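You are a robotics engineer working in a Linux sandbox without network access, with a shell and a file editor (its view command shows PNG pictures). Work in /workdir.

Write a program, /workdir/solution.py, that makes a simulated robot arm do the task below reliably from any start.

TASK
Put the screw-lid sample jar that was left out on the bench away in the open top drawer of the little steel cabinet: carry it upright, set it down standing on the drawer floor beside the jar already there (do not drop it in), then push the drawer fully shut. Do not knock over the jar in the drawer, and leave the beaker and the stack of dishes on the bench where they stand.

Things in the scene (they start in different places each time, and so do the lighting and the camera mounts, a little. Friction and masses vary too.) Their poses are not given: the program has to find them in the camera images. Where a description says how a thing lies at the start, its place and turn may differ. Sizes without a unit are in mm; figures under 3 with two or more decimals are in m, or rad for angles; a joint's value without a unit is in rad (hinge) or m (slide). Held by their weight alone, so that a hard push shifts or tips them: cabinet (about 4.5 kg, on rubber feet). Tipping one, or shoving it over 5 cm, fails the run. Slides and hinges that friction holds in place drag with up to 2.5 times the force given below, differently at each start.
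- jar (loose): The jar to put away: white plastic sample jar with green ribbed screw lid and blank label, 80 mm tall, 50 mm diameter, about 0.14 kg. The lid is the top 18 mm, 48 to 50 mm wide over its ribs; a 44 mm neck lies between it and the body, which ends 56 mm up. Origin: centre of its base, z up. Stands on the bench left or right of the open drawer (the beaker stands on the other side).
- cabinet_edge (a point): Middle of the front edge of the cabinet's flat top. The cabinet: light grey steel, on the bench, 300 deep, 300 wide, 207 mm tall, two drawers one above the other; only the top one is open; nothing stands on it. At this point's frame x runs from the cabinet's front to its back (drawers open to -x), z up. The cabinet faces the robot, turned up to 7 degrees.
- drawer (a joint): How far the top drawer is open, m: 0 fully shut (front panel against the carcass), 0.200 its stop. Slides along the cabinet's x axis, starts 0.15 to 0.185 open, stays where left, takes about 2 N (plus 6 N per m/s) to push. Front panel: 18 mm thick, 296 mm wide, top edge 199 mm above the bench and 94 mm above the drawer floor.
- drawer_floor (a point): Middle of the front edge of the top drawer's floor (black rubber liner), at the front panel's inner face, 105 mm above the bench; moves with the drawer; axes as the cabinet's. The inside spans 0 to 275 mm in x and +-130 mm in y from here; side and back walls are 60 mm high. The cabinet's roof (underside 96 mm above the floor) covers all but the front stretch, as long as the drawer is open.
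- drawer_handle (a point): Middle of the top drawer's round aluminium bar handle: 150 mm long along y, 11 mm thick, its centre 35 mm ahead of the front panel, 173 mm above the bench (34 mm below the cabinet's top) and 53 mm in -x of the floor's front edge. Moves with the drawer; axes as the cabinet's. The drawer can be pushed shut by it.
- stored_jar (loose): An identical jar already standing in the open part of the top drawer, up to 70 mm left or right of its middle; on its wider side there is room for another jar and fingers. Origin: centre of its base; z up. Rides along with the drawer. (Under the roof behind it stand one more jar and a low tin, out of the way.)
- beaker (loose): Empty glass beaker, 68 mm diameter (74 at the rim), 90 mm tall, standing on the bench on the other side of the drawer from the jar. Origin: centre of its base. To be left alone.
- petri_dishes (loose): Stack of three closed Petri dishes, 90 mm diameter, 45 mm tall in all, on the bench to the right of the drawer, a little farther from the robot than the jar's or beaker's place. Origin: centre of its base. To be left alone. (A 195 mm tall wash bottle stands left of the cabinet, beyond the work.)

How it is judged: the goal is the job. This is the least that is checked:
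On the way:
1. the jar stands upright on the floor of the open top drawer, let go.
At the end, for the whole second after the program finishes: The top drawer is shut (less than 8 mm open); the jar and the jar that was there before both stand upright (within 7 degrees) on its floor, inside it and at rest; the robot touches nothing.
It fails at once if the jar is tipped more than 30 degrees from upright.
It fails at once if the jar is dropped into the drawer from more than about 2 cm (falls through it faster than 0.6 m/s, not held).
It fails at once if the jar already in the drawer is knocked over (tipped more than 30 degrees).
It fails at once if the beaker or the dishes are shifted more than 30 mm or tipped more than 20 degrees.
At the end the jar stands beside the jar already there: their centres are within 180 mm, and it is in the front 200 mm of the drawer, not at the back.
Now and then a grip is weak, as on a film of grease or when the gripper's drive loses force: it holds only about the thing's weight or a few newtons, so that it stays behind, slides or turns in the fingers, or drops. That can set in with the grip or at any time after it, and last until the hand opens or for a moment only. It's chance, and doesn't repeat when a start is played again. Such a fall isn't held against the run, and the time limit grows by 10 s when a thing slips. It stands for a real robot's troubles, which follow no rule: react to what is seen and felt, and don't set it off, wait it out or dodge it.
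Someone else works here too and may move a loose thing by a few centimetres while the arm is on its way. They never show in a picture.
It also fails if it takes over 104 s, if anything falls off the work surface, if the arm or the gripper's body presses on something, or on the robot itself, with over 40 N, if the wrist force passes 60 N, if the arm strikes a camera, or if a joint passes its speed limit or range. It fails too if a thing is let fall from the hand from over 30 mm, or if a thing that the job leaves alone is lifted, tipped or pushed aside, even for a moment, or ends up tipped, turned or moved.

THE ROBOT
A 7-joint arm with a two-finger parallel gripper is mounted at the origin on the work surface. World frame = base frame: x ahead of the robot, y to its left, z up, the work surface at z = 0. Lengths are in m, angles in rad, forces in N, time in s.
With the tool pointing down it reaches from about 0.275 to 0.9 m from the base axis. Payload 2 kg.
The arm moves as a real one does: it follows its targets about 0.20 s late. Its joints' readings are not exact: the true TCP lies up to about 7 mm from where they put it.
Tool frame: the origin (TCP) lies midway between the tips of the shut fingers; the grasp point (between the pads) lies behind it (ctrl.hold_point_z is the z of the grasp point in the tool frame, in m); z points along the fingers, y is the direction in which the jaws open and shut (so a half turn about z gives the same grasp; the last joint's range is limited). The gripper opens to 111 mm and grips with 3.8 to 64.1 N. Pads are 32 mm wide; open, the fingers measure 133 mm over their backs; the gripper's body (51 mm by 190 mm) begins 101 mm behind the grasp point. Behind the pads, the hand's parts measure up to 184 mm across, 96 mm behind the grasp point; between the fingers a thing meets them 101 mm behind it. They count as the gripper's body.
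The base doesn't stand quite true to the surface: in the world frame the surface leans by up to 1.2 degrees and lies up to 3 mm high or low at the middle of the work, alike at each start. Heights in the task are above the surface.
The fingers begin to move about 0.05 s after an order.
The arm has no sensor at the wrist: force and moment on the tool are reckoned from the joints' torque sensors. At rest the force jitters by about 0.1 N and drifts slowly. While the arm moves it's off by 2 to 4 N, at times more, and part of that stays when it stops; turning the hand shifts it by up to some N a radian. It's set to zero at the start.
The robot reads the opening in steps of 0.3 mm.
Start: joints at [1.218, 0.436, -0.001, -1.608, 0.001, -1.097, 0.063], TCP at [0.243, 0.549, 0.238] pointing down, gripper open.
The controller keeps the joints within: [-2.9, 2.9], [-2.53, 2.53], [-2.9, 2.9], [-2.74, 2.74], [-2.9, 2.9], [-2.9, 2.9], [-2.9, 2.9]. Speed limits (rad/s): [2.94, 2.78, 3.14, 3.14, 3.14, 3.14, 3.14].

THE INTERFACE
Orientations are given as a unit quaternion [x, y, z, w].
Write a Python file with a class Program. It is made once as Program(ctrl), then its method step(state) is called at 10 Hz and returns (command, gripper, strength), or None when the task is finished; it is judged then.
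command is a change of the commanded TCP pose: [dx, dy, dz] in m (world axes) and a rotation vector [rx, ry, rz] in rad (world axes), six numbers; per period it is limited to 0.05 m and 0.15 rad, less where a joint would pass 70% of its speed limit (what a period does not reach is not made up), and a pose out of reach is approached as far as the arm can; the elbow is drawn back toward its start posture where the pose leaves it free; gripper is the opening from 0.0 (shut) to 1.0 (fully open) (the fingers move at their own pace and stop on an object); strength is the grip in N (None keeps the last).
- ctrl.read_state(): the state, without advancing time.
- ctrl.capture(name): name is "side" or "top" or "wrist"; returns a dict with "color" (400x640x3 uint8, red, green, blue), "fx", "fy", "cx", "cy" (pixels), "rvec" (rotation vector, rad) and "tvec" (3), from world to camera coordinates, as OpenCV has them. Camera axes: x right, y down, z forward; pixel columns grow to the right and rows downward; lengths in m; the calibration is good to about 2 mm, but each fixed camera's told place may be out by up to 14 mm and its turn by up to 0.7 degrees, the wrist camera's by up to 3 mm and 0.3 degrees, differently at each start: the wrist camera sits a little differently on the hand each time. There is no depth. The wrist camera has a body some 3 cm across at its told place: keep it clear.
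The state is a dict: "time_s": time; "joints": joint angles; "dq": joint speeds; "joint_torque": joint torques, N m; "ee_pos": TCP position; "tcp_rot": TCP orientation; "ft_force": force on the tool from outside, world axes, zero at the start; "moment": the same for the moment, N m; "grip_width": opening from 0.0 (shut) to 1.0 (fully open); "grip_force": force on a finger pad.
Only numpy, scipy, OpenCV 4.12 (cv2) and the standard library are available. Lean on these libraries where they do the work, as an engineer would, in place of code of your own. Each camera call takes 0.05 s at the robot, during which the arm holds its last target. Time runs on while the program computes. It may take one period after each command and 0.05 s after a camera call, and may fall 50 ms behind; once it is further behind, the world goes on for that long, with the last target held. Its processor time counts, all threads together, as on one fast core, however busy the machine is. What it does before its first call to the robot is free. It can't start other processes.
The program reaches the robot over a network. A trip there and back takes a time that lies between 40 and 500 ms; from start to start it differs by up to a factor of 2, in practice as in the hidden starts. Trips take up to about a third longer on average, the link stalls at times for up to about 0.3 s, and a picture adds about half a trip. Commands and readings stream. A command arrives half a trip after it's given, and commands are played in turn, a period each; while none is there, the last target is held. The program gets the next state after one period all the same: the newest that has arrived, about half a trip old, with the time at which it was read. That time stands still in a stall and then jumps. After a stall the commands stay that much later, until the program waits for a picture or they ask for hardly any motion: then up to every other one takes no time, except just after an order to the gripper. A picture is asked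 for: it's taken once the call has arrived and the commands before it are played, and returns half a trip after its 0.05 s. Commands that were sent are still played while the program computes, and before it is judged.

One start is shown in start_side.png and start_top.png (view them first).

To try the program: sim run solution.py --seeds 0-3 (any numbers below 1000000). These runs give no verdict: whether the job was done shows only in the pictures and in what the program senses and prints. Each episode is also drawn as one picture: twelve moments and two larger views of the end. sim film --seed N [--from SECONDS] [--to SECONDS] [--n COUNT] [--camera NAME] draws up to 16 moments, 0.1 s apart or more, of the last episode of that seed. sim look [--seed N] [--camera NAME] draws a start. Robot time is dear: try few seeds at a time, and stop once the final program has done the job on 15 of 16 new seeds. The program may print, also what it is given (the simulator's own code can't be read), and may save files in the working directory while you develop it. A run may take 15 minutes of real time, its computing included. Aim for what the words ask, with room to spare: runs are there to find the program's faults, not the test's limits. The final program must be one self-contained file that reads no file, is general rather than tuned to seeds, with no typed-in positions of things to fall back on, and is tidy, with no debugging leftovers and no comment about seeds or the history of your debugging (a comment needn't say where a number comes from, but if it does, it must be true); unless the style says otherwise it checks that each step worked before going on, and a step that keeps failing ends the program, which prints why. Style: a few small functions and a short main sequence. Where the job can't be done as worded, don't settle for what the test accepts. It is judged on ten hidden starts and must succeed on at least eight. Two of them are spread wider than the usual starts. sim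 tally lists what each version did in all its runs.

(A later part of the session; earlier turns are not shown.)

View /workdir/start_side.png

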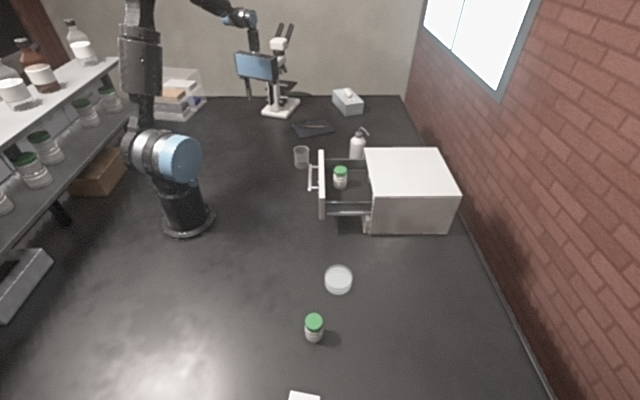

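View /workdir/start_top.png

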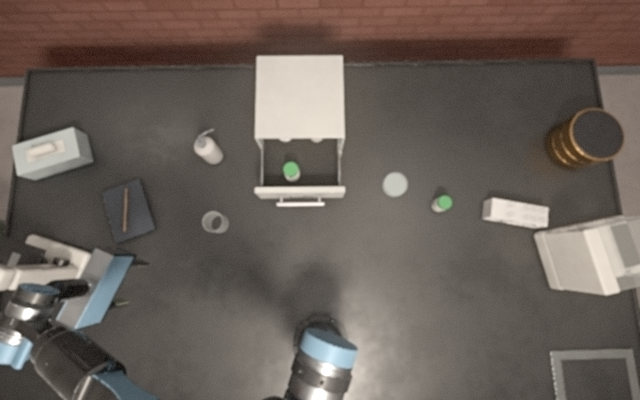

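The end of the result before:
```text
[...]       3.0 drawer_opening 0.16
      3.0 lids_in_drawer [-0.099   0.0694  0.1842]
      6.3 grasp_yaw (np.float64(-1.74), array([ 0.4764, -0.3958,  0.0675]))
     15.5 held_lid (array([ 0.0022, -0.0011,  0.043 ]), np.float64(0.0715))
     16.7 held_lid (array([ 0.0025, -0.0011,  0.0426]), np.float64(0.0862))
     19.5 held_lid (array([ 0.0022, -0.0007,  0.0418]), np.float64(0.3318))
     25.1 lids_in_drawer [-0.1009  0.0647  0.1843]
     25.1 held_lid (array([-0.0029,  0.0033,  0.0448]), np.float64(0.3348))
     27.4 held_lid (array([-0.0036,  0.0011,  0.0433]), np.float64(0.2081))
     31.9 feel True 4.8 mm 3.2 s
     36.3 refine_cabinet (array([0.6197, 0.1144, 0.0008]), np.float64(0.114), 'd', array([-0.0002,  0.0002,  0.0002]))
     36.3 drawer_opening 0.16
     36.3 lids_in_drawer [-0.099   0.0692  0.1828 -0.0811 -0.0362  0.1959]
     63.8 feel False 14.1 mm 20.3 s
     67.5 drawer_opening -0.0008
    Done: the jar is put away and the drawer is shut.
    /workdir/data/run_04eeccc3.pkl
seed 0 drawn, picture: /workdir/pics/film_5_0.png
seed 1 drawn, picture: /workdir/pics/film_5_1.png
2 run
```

View /workdir/pics/film_5_1.png

```bash
cd /workdir; cat > show.py <<'E'
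import sys,pickle,cv2,numpy as np
L=pickle.load(open('data/run_%s.pkl'%sys.argv[1],'rb'))
if sys.argv[2]=='pics':
    P=L['pics']; idx=eval(sys.argv[3]) if len(sys.argv)>3 else range(len(P))
    ims=[]
    for i in idx:
        im=P[i]['color'][...,::-1].copy(); cv2.putText(im,'%d t=%.1f'%(i,P[i]['t']),(5,390),0,.7,(0,255,255),2); ims.append(im)
    while len(ims)%3: ims.append(ims[0]*0)
    cv2.imwrite('m.png',np.vstack([np.hstack(ims[i:i+3]) for i in range(0,len(ims),3)]))
else:
    np.set_printoptions(precision=4,suppress=True,linewidth=200)
    for l in L['log'][::int(sys.argv[4]) if len(sys.argv)>4 else 1]:
        if float(sys.argv[2])<=l['time_s']<=float(sys.argv[3]): print('%.2f'%l['time_s'],l['cmd'],np.round((l['ee_pos']-l['cmd'])*1e3,1),np.round(l['ft_force'],1),'%.3f %.0f | %.1f %.1f %.3f'%(l['g'],l['s'],l['grip_width']*111,l['grip_force'],abs(l['dq']).max()))
E
python3 show.py 04a43c95 pics; python3 show.py 04eeccc3 38 51 2; python3 show.py 04eeccc3 60 65 4;  python3 show.py 04eeccc3 27 33 2
```

View /workdir/m.png

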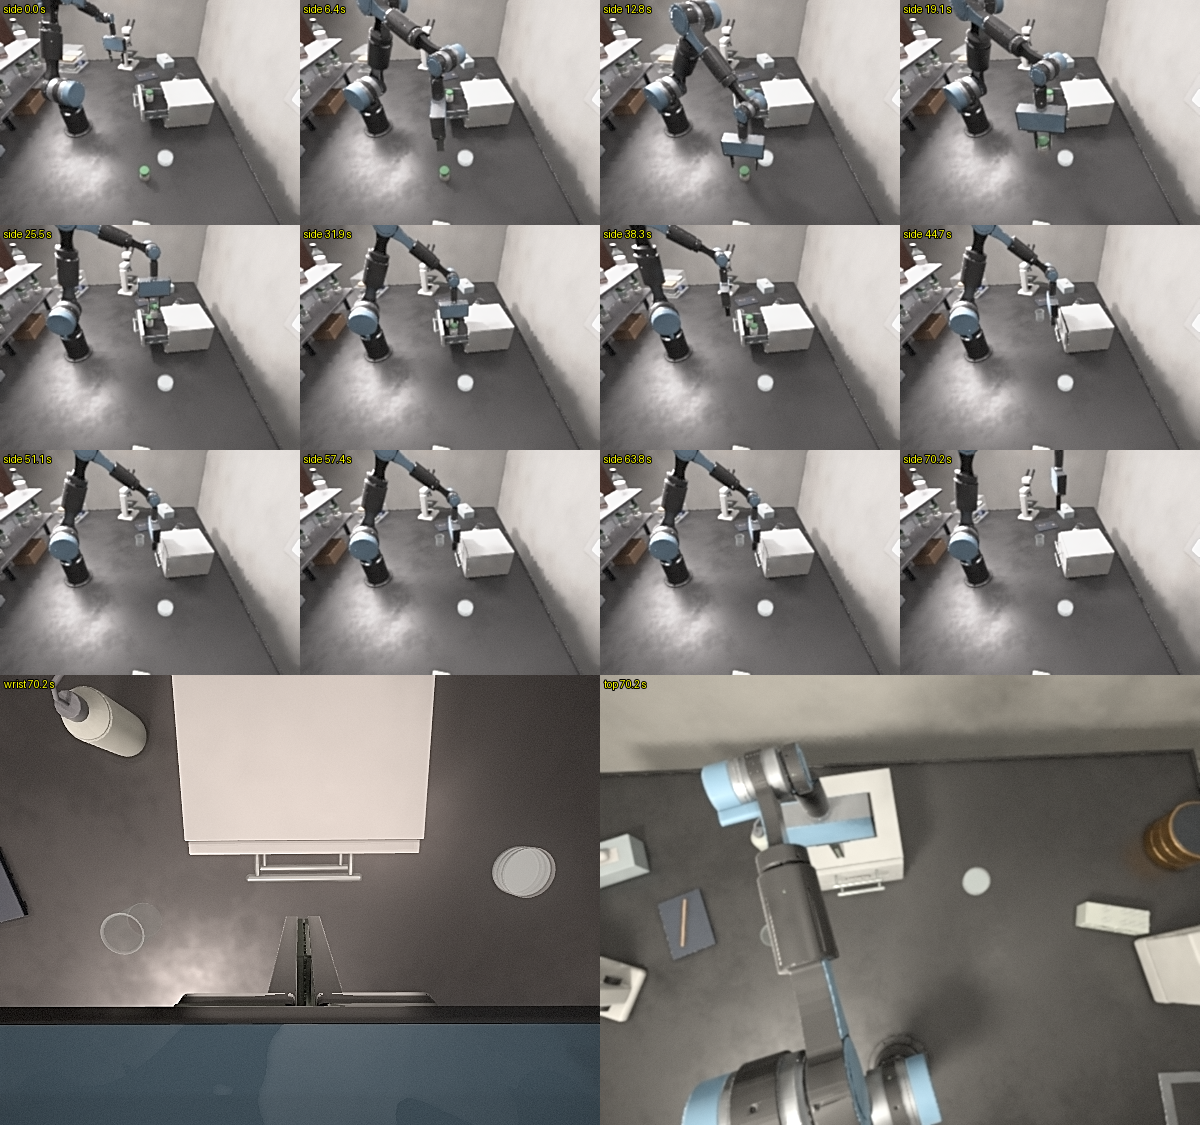

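```text
38.02 [0.3668 0.0856 0.237 ] [32.7  4.4 59.7] [-2.6  0.8  0.5] 0.000 6 | 0.5 0.0 0.599
38.23 [0.3668 0.0856 0.237 ] [11.2  1.6 21.8] [-1.2  0.8 -0.1] 0.000 6 | 0.5 0.0 0.381
38.42 [0.3668 0.0856 0.237 ] [1.9 0.4 5. ] [-1.  -2.1 -0.3] 0.000 6 | 0.5 0.0 0.124
38.61 [0.3668 0.0856 0.237 ] [1.1 0.4 1.5] [-1.6 -0.6  0.7] 0.000 6 | 0.5 0.0 0.023
38.82 [0.3668 0.0856 0.2217] [ 0.6  0.4 16. ] [-1.4 -0.3  1.3] 0.000 6 | 0.5 0.0 0.004
39.03 [0.3668 0.0856 0.1874] [ 0.6  0.5 49.7] [-1.6 -0.2  1.7] 0.000 6 | 0.5 0.0 0.045
39.20 [0.3668 0.0856 0.1598] [ 0.9  1.2 69.2] [-2.7  0.7  2.4] 0.000 6 | 0.5 0.0 0.265
39.42 [0.3668 0.0856 0.1558] [ 0.5  0.9 42.5] [-4.3 -0.2  1.3] 0.000 6 | 0.5 0.0 0.461
39.62 [0.3668 0.0856 0.1558] [-0.7 -0.3 11.4] [-2.6  1.3  1.1] 0.000 6 | 0.5 0.0 0.288
39.82 [0.3668 0.0856 0.1558] [-0.4 -0.   1.4] [-3.8  1.3  0.1] 0.000 6 | 0.5 0.0 0.057
40.02 [0.3683 0.0858 0.1558] [-0.9  0.3  1. ] [-4.6  0.7  0.2] 0.000 6 | 0.5 0.0 0.009
40.23 [0.3726 0.0863 0.1558] [-5.2 -0.1  0.9] [-4.7  0.7  0.7] 0.000 6 | 0.5 0.0 0.003
40.42 [0.3796 0.0871 0.1558] [-12.1  -0.8   0.2] [-4.9  1.2  0.4] 0.000 6 | 0.5 0.0 0.025
40.63 [0.389  0.0881 0.1558] [-17.1  -1.4   0.3] [-4.3  0.9  0.5] 0.000 6 | 0.5 0.0 0.054
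40.81 [0.4006 0.0895 0.1558] [-23.2  -2.7   0.3] [-4.3  1.4 -0.7] 0.000 6 | 0.5 0.0 0.079
41.01 [0.4139 0.091  0.1558] [-28.   -2.9   0.3] [-3.5  0.9 -0.2] 0.000 6 | 0.5 0.0 0.103
41.22 [0.4285 0.0926 0.1558] [-33.3  -3.6   0.1] [-8.   0.6  5.1] 0.000 6 | 0.5 2.3 0.129
41.43 [0.4439 0.0944 0.1558] [-33.7  -3.6   0.2] [-10.8   0.6   5.2] 0.000 6 | 0.5 2.3 0.154
41.62 [0.4596 0.0962 0.1558] [-35.1  -3.8   0.3] [-9.9  0.4  4.4] 0.000 6 | 0.5 2.4 0.167
41.83 [0.475  0.0979 0.1558] [-34.5  -3.7   0.4] [-9.6 -1.5  5.2] 0.000 6 | 0.5 2.4 0.171
42.01 [0.4896 0.0996 0.1558] [-35.4  -3.7   0.4] [-8.4  0.6  5.7] 0.000 6 | 0.5 2.3 0.176
42.21 [0.503  0.1011 0.1558] [-33.3  -3.4   0.3] [-9.7 -1.4  5.6] 0.000 6 | 0.5 2.3 0.172
42.42 [0.5146 0.1025 0.1558] [-28.8  -2.9   0.3] [-9.5 -0.5  5.5] 0.000 6 | 0.5 2.3 0.166
42.63 [0.524  0.1035 0.1558] [-24.   -2.3   0.3] [-9.9 -0.3  4.8] 0.000 6 | 0.5 2.3 0.148
42.83 [0.531  0.1043 0.1558] [-19.4  -1.8   0.3] [-10.2  -2.8   3.3] 0.000 6 | 0.5 2.2 0.128
43.02 [0.5353 0.1048 0.1558] [-13.7  -1.2   0.3] [-10.4  -1.3   4.1] 0.000 6 | 0.5 2.2 0.103
43.21 [0.5367 0.105  0.1558] [-8.  -0.5  0.3] [-9.5 -0.2  4.4] 0.000 6 | 0.5 2.2 0.075
43.42 [0.5367 0.105  0.1558] [-2.6  0.1  0.3] [-8.8 -0.4  4. ] 0.000 6 | 0.5 2.1 0.042
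43.62 [0.5367 0.105  0.1558] [-0.3  0.3  0.3] [-8.2 -0.4  3.2] 0.000 6 | 0.5 2.1 0.011
43.83 [0.5367 0.105  0.1558] [0.1 0.4 0.3] [-7.9 -0.8  3.2] 0.000 6 | 0.5 2.1 0.011
44.03 [0.5375 0.1051 0.1558] [-0.6  0.4  0.2] [-8.3 -1.1  3.4] 0.000 6 | 0.5 2.1 0.009
44.23 [0.5383 0.1052 0.1558] [-1.2  0.3  0.2] [-8.1 -0.9  3.6] 0.000 6 | 0.5 2.1 0.008
44.43 [0.5388 0.1052 0.1558] [-1.4  0.3  0.2] [-8.4 -0.5  2.6] 0.000 6 | 0.5 2.1 0.007
44.62 [0.5391 0.1053 0.1558] [-1.2  0.3  0.4] [-7.8 -1.1 -1. ] 0.000 6 | 0.5 2.1 0.008
44.82 [0.5398 0.1053 0.1558] [-1.   0.3  0.3] [-7.8 -1.  -0.9] 0.000 6 | 0.5 2.1 0.007
45.03 [0.5405 0.1054 0.1558] [-1.3  0.2  0.4] [-8.  -1.2 -0.6] 0.000 6 | 0.5 2.1 0.006
45.20 [0.541  0.1055 0.1558] [-1.2  0.3  0.3] [-8.3 -1.1 -0.4] 0.000 6 | 0.5 2.1 0.010
45.38 [0.5417 0.1055 0.1558] [-1.3  0.2  0.3] [-7.6 -0.9 -0.1] 0.000 6 | 0.5 2.1 0.008
45.62 [0.5424 0.1056 0.1558] [-1.3  0.3  0.4] [-7.8 -1.  -0.2] 0.000 6 | 0.5 2.1 0.007
45.82 [0.5428 0.1057 0.1558] [-1.1  0.3  0.4] [-7.7 -1.5  0. ] 0.000 6 | 0.5 2.1 0.007
46.03 [0.5435 0.1058 0.1558] [-1.1  0.2  0.4] [-8.5 -1.1  0. ] 0.000 6 | 0.5 2.1 0.006
46.23 [0.5442 0.1058 0.1558] [-1.3  0.2  0.3] [-8.8 -1.2 -0. ] 0.000 6 | 0.5 2.1 0.007
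46.42 [0.5448 0.1059 0.1558] [-1.2  0.2  0.3] [-8.8 -1.2  0.5] 0.000 6 | 0.5 2.1 0.009
46.62 [0.5454 0.106  0.1558] [-1.1  0.3  0.3] [-9.  -1.6  0.6] 0.000 6 | 0.5 2.1 0.005
46.81 [0.5462 0.1061 0.1558] [-1.3  0.2  0.3] [-8.6 -1.4  0.8] 0.000 6 | 0.5 2.1 0.006
47.02 [0.5467 0.1061 0.1558] [-1.2  0.2  0.4] [-8.7 -1.2  1. ] 0.000 6 | 0.5 2.1 0.007
47.23 [0.5474 0.1062 0.1558] [-1.2  0.3  0.3] [-8.7 -1.3  0.8] 0.000 6 | 0.5 2.1 0.006
47.42 [0.548  0.1063 0.1558] [-1.2  0.2  0.3] [-9.1 -1.6  0.9] 0.000 6 | 0.5 2.1 0.006
47.63 [0.5486 0.1063 0.1558] [-1.2  0.2  0.4] [-8.9 -1.7  1.1] 0.000 6 | 0.5 2.1 0.009
47.81 [0.5492 0.1064 0.1558] [-1.1  0.3  0.3] [-8.5 -1.5  1.7] 0.000 6 | 0.5 2.1 0.009
48.02 [0.55   0.1065 0.1558] [-1.3  0.2  0.3] [-8.2 -1.1  2.1] 0.000 6 | 0.5 2.1 0.009
48.23 [0.5506 0.1066 0.1558] [-1.6  0.2  0.3] [-9.  -1.1  3.3] 0.000 6 | 0.5 2.7 0.008
48.43 [0.5506 0.1066 0.1558] [-1.5  0.2  0.3] [-10.4  -1.1   4.6] 0.000 6 | 0.5 3.4 0.010
48.62 [0.5506 0.1066 0.1558] [-1.5  0.2  0.3] [-11.7  -1.    5.8] 0.000 6 | 0.5 4.0 0.011
48.82 [0.5507 0.1066 0.1558] [-1.6  0.1  0.3] [-12.   -1.    6.2] 0.000 6 | 0.5 4.2 0.004
49.02 [0.5507 0.1066 0.1558] [-1.6  0.2  0.2] [-12.1  -1.2   6.6] 0.000 6 | 0.5 4.2 0.002
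49.18 [0.5507 0.1066 0.1558] [-1.6  0.1  0.2] [-12.3  -1.1   6.7] 0.000 6 | 0.5 4.3 0.006
49.42 [0.5507 0.1066 0.1558] [-1.6  0.1  0.2] [-12.3  -1.2   6.9] 0.000 6 | 0.5 4.4 0.003
49.62 [0.5507 0.1066 0.1558] [-1.5  0.2  0.2] [-12.5  -1.2   7.3] 0.000 6 | 0.5 4.4 0.003
49.83 [0.5507 0.1066 0.1558] [-1.6  0.2  0.2] [-12.5  -1.4   7.6] 0.000 6 | 0.5 4.5 0.005
50.03 [0.5507 0.1066 0.1558] [-1.5  0.1  0.2] [-12.6  -1.3   7.9] 0.000 6 | 0.5 4.6 0.003
50.21 [0.5507 0.1066 0.1558] [-1.5  0.1  0.1] [-12.9  -1.4   8.2] 0.000 6 | 0.5 4.6 0.005
50.43 [0.5507 0.1066 0.1558] [-1.6  0.1  0.1] [-12.9  -1.1   8.5] 0.000 6 | 0.5 4.6 0.002
50.60 [0.5507 0.1066 0.1558] [-1.5  0.2  0.1] [-13.   -1.4   8.7] 0.000 6 | 0.5 4.7 0.006
50.83 [0.5507 0.1066 0.1558] [-1.5  0.1  0.1] [-13.   -1.4   8.9] 0.000 6 | 0.5 4.7 0.004
50.98 [0.5507 0.1066 0.1558] [-1.6  0.1  0.1] [-13.1  -1.4   9.2] 0.000 6 | 0.5 4.8 0.005
60.03 [0.5507 0.1066 0.1558] [-1.6  0.1  0. ] [-14.1  -1.   11.1] 0.000 6 | 0.5 5.2 0.004
60.43 [0.5507 0.1066 0.1558] [-1.6  0.1  0. ] [-14.1  -0.9  11.1] 0.000 6 | 0.5 5.2 0.003
60.83 [0.5507 0.1066 0.1558] [-1.6  0.1  0.1] [-14.1  -1.   11.3] 0.000 6 | 0.5 5.2 0.003
61.23 [0.5507 0.1066 0.1558] [-1.6  0.1  0. ] [-14.2  -0.9  11.1] 0.000 6 | 0.5 5.2 0.003
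61.60 [0.5507 0.1066 0.1558] [-1.6  0.1  0. ] [-14.2  -1.1  11. ] 0.000 6 | 0.5 5.2 0.006
62.03 [0.5507 0.1066 0.1558] [-1.6  0.1  0. ] [-14.2  -1.   11.2] 0.000 6 | 0.5 5.3 0.003
62.43 [0.5507 0.1066 0.1558] [-1.6  0.1  0. ] [-14.2  -1.   11.2] 0.000 6 | 0.5 5.3 0.002
62.83 [0.5507 0.1066 0.1558] [-1.6  0.1  0. ] [-14.3  -1.   11.2] 0.000 6 | 0.5 5.3 0.003
63.22 [0.5507 0.1066 0.1558] [-1.5  0.2  0. ] [-14.2  -1.   11. ] 0.000 6 | 0.5 5.3 0.004
63.62 [0.5507 0.1066 0.1558] [-1.6  0.1  0. ] [-14.2  -1.   11.1] 0.000 6 | 0.5 5.3 0.006
64.03 [0.5408 0.1054 0.1558] [8.3 1.3 0. ] [-14.   -1.1  11. ] 0.000 6 | 0.5 5.3 0.002
64.43 [0.5309 0.1043 0.1558] [15.   2.3 -0.7] [-1.4 -0.3  1.5] 0.000 6 | 0.5 0.0 0.153
64.82 [0.5309 0.1043 0.1558] [1.2 0.7 0.8] [-1.7  0.6  1. ] 0.000 6 | 0.5 0.0 0.009
27.12 [0.5454 0.0625 0.1648] [-0.5  0.9 21.9] [ 2.5  1.5 -0.9] 0.000 30 | 49.4 30.0 0.267
27.36 [0.5454 0.0625 0.1648] [0.1 0.3 3.8] [ 1.5  2.6 -1.9] 0.000 30 | 49.4 30.0 0.088
27.97 [0.5454 0.0625 0.1619] [0.1 0.4 3.2] [ 1.7  3.  -1.6] 0.000 30 | 49.4 30.0 0.010
28.21 [0.5454 0.0625 0.1481] [ 0.2  0.4 17.1] [ 2.   2.9 -1.6] 0.000 30 | 49.4 30.0 0.006
28.41 [0.5454 0.0625 0.1452] [ 1.6  0.4 17.3] [ 2.1  1.6 -1. ] 0.000 30 | 49.4 30.0 0.101
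28.60 [0.5454 0.0625 0.1452] [0.3 0.4 5.5] [ 2.8  1.8 -1.5] 0.000 30 | 49.4 30.0 0.099
28.80 [0.5454 0.0625 0.1452] [-0.1  0.4  0.3] [ 2.2  2.3 -1.9] 0.000 6 | 49.4 30.0 0.035
29.01 [0.5454 0.0625 0.1452] [-0.4  0.3  0.4] [ 2.5  2.9 -2.2] 0.000 6 | 49.6 6.0 0.032
29.20 [0.5454 0.0625 0.1444] [0.  0.3 1.2] [ 2.7  3.1 -2.5] 0.000 6 | 49.6 6.0 0.030
29.39 [0.5454 0.0625 0.144 ] [0.2 0.4 1.5] [ 2.4  3.1 -2.4] 0.000 6 | 49.6 6.0 0.029
29.59 [0.5454 0.0625 0.1437] [0.1 0.3 1.1] [ 2.7  3.1 -2.1] 0.000 6 | 49.6 6.0 0.028
29.78 [0.5454 0.0625 0.143 ] [0.2 0.4 1.4] [ 2.4  2.9 -2.1] 0.000 6 | 49.6 6.0 0.025
30.00 [0.5454 0.0625 0.1428] [0.3 0.4 1.3] [ 2.4  2.9 -2.1] 0.000 6 | 49.6 6.0 0.023
30.20 [0.5454 0.0625 0.1422] [0.2 0.4 1.2] [ 2.  3. -2.] 0.000 6 | 49.6 6.0 0.023
30.41 [0.5454 0.0625 0.1417] [0.2 0.4 1.4] [ 2.2  3.4 -1.9] 0.000 6 | 49.6 6.0 0.018
30.60 [0.5454 0.0625 0.1415] [0.3 0.4 1.2] [ 2.4  3.8 -2. ] 0.000 6 | 49.6 6.0 0.021
30.80 [0.5454 0.0625 0.1409] [0.2 0.4 1.2] [ 2.4  3.9 -1.9] 0.000 6 | 49.6 6.0 0.019
31.01 [0.5454 0.0625 0.1405] [0.2 0.4 1.4] [ 2.5  3.7 -1.8] 0.000 6 | 49.6 6.0 0.014
31.16 [0.5454 0.0625 0.1402] [0.2 0.4 1.3] [ 2.3  3.7 -2. ] 0.000 6 | 49.6 6.0 0.017
31.39 [0.5454 0.0625 0.1396] [0.2 0.4 1.3] [ 2.2  3.3 -1.8] 0.000 6 | 49.6 6.0 0.013
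31.60 [0.5454 0.0625 0.1392] [0.3 0.3 1.4] [ 1.5  2.9 -0.4] 0.000 6 | 49.6 6.0 0.013
31.81 [0.5454 0.0625 0.139 ] [0.3 0.  1.4] [0.3 2.2 3.4] 0.000 6 | 49.6 6.0 0.016
32.01 [0.5454 0.0625 0.1404] [ 0.3 -0.3 -0.3] [-0.1  1.4  6.2] 0.072 6 | 49.6 6.0 0.012
32.19 [0.5454 0.0625 0.1404] [ 0.3 -0.4 -0.3] [-0.7  1.3  6.2] 0.072 6 | 49.6 6.0 0.012
32.40 [0.5454 0.0625 0.1404] [ 0.8  0.9 -0.2] [ 1.2  3.1 -0.2] 0.072 6 | 70.9 0.0 0.012
32.60 [0.5454 0.0625 0.1404] [0.4 0.5 0.1] [ 0.9  3.1 -0.3] 0.072 6 | 71.9 0.0 0.010
32.81 [0.5454 0.0625 0.1547] [  0.3   0.5 -13.9] [ 0.9  3.4 -0.3] 0.072 6 | 71.9 0.0 0.008
32.97 [0.5454 0.0625 0.1921] [  0.3   0.4 -51.2] [ 0.9  3.2 -0. ] 0.072 6 | 71.9 0.0 0.016
```

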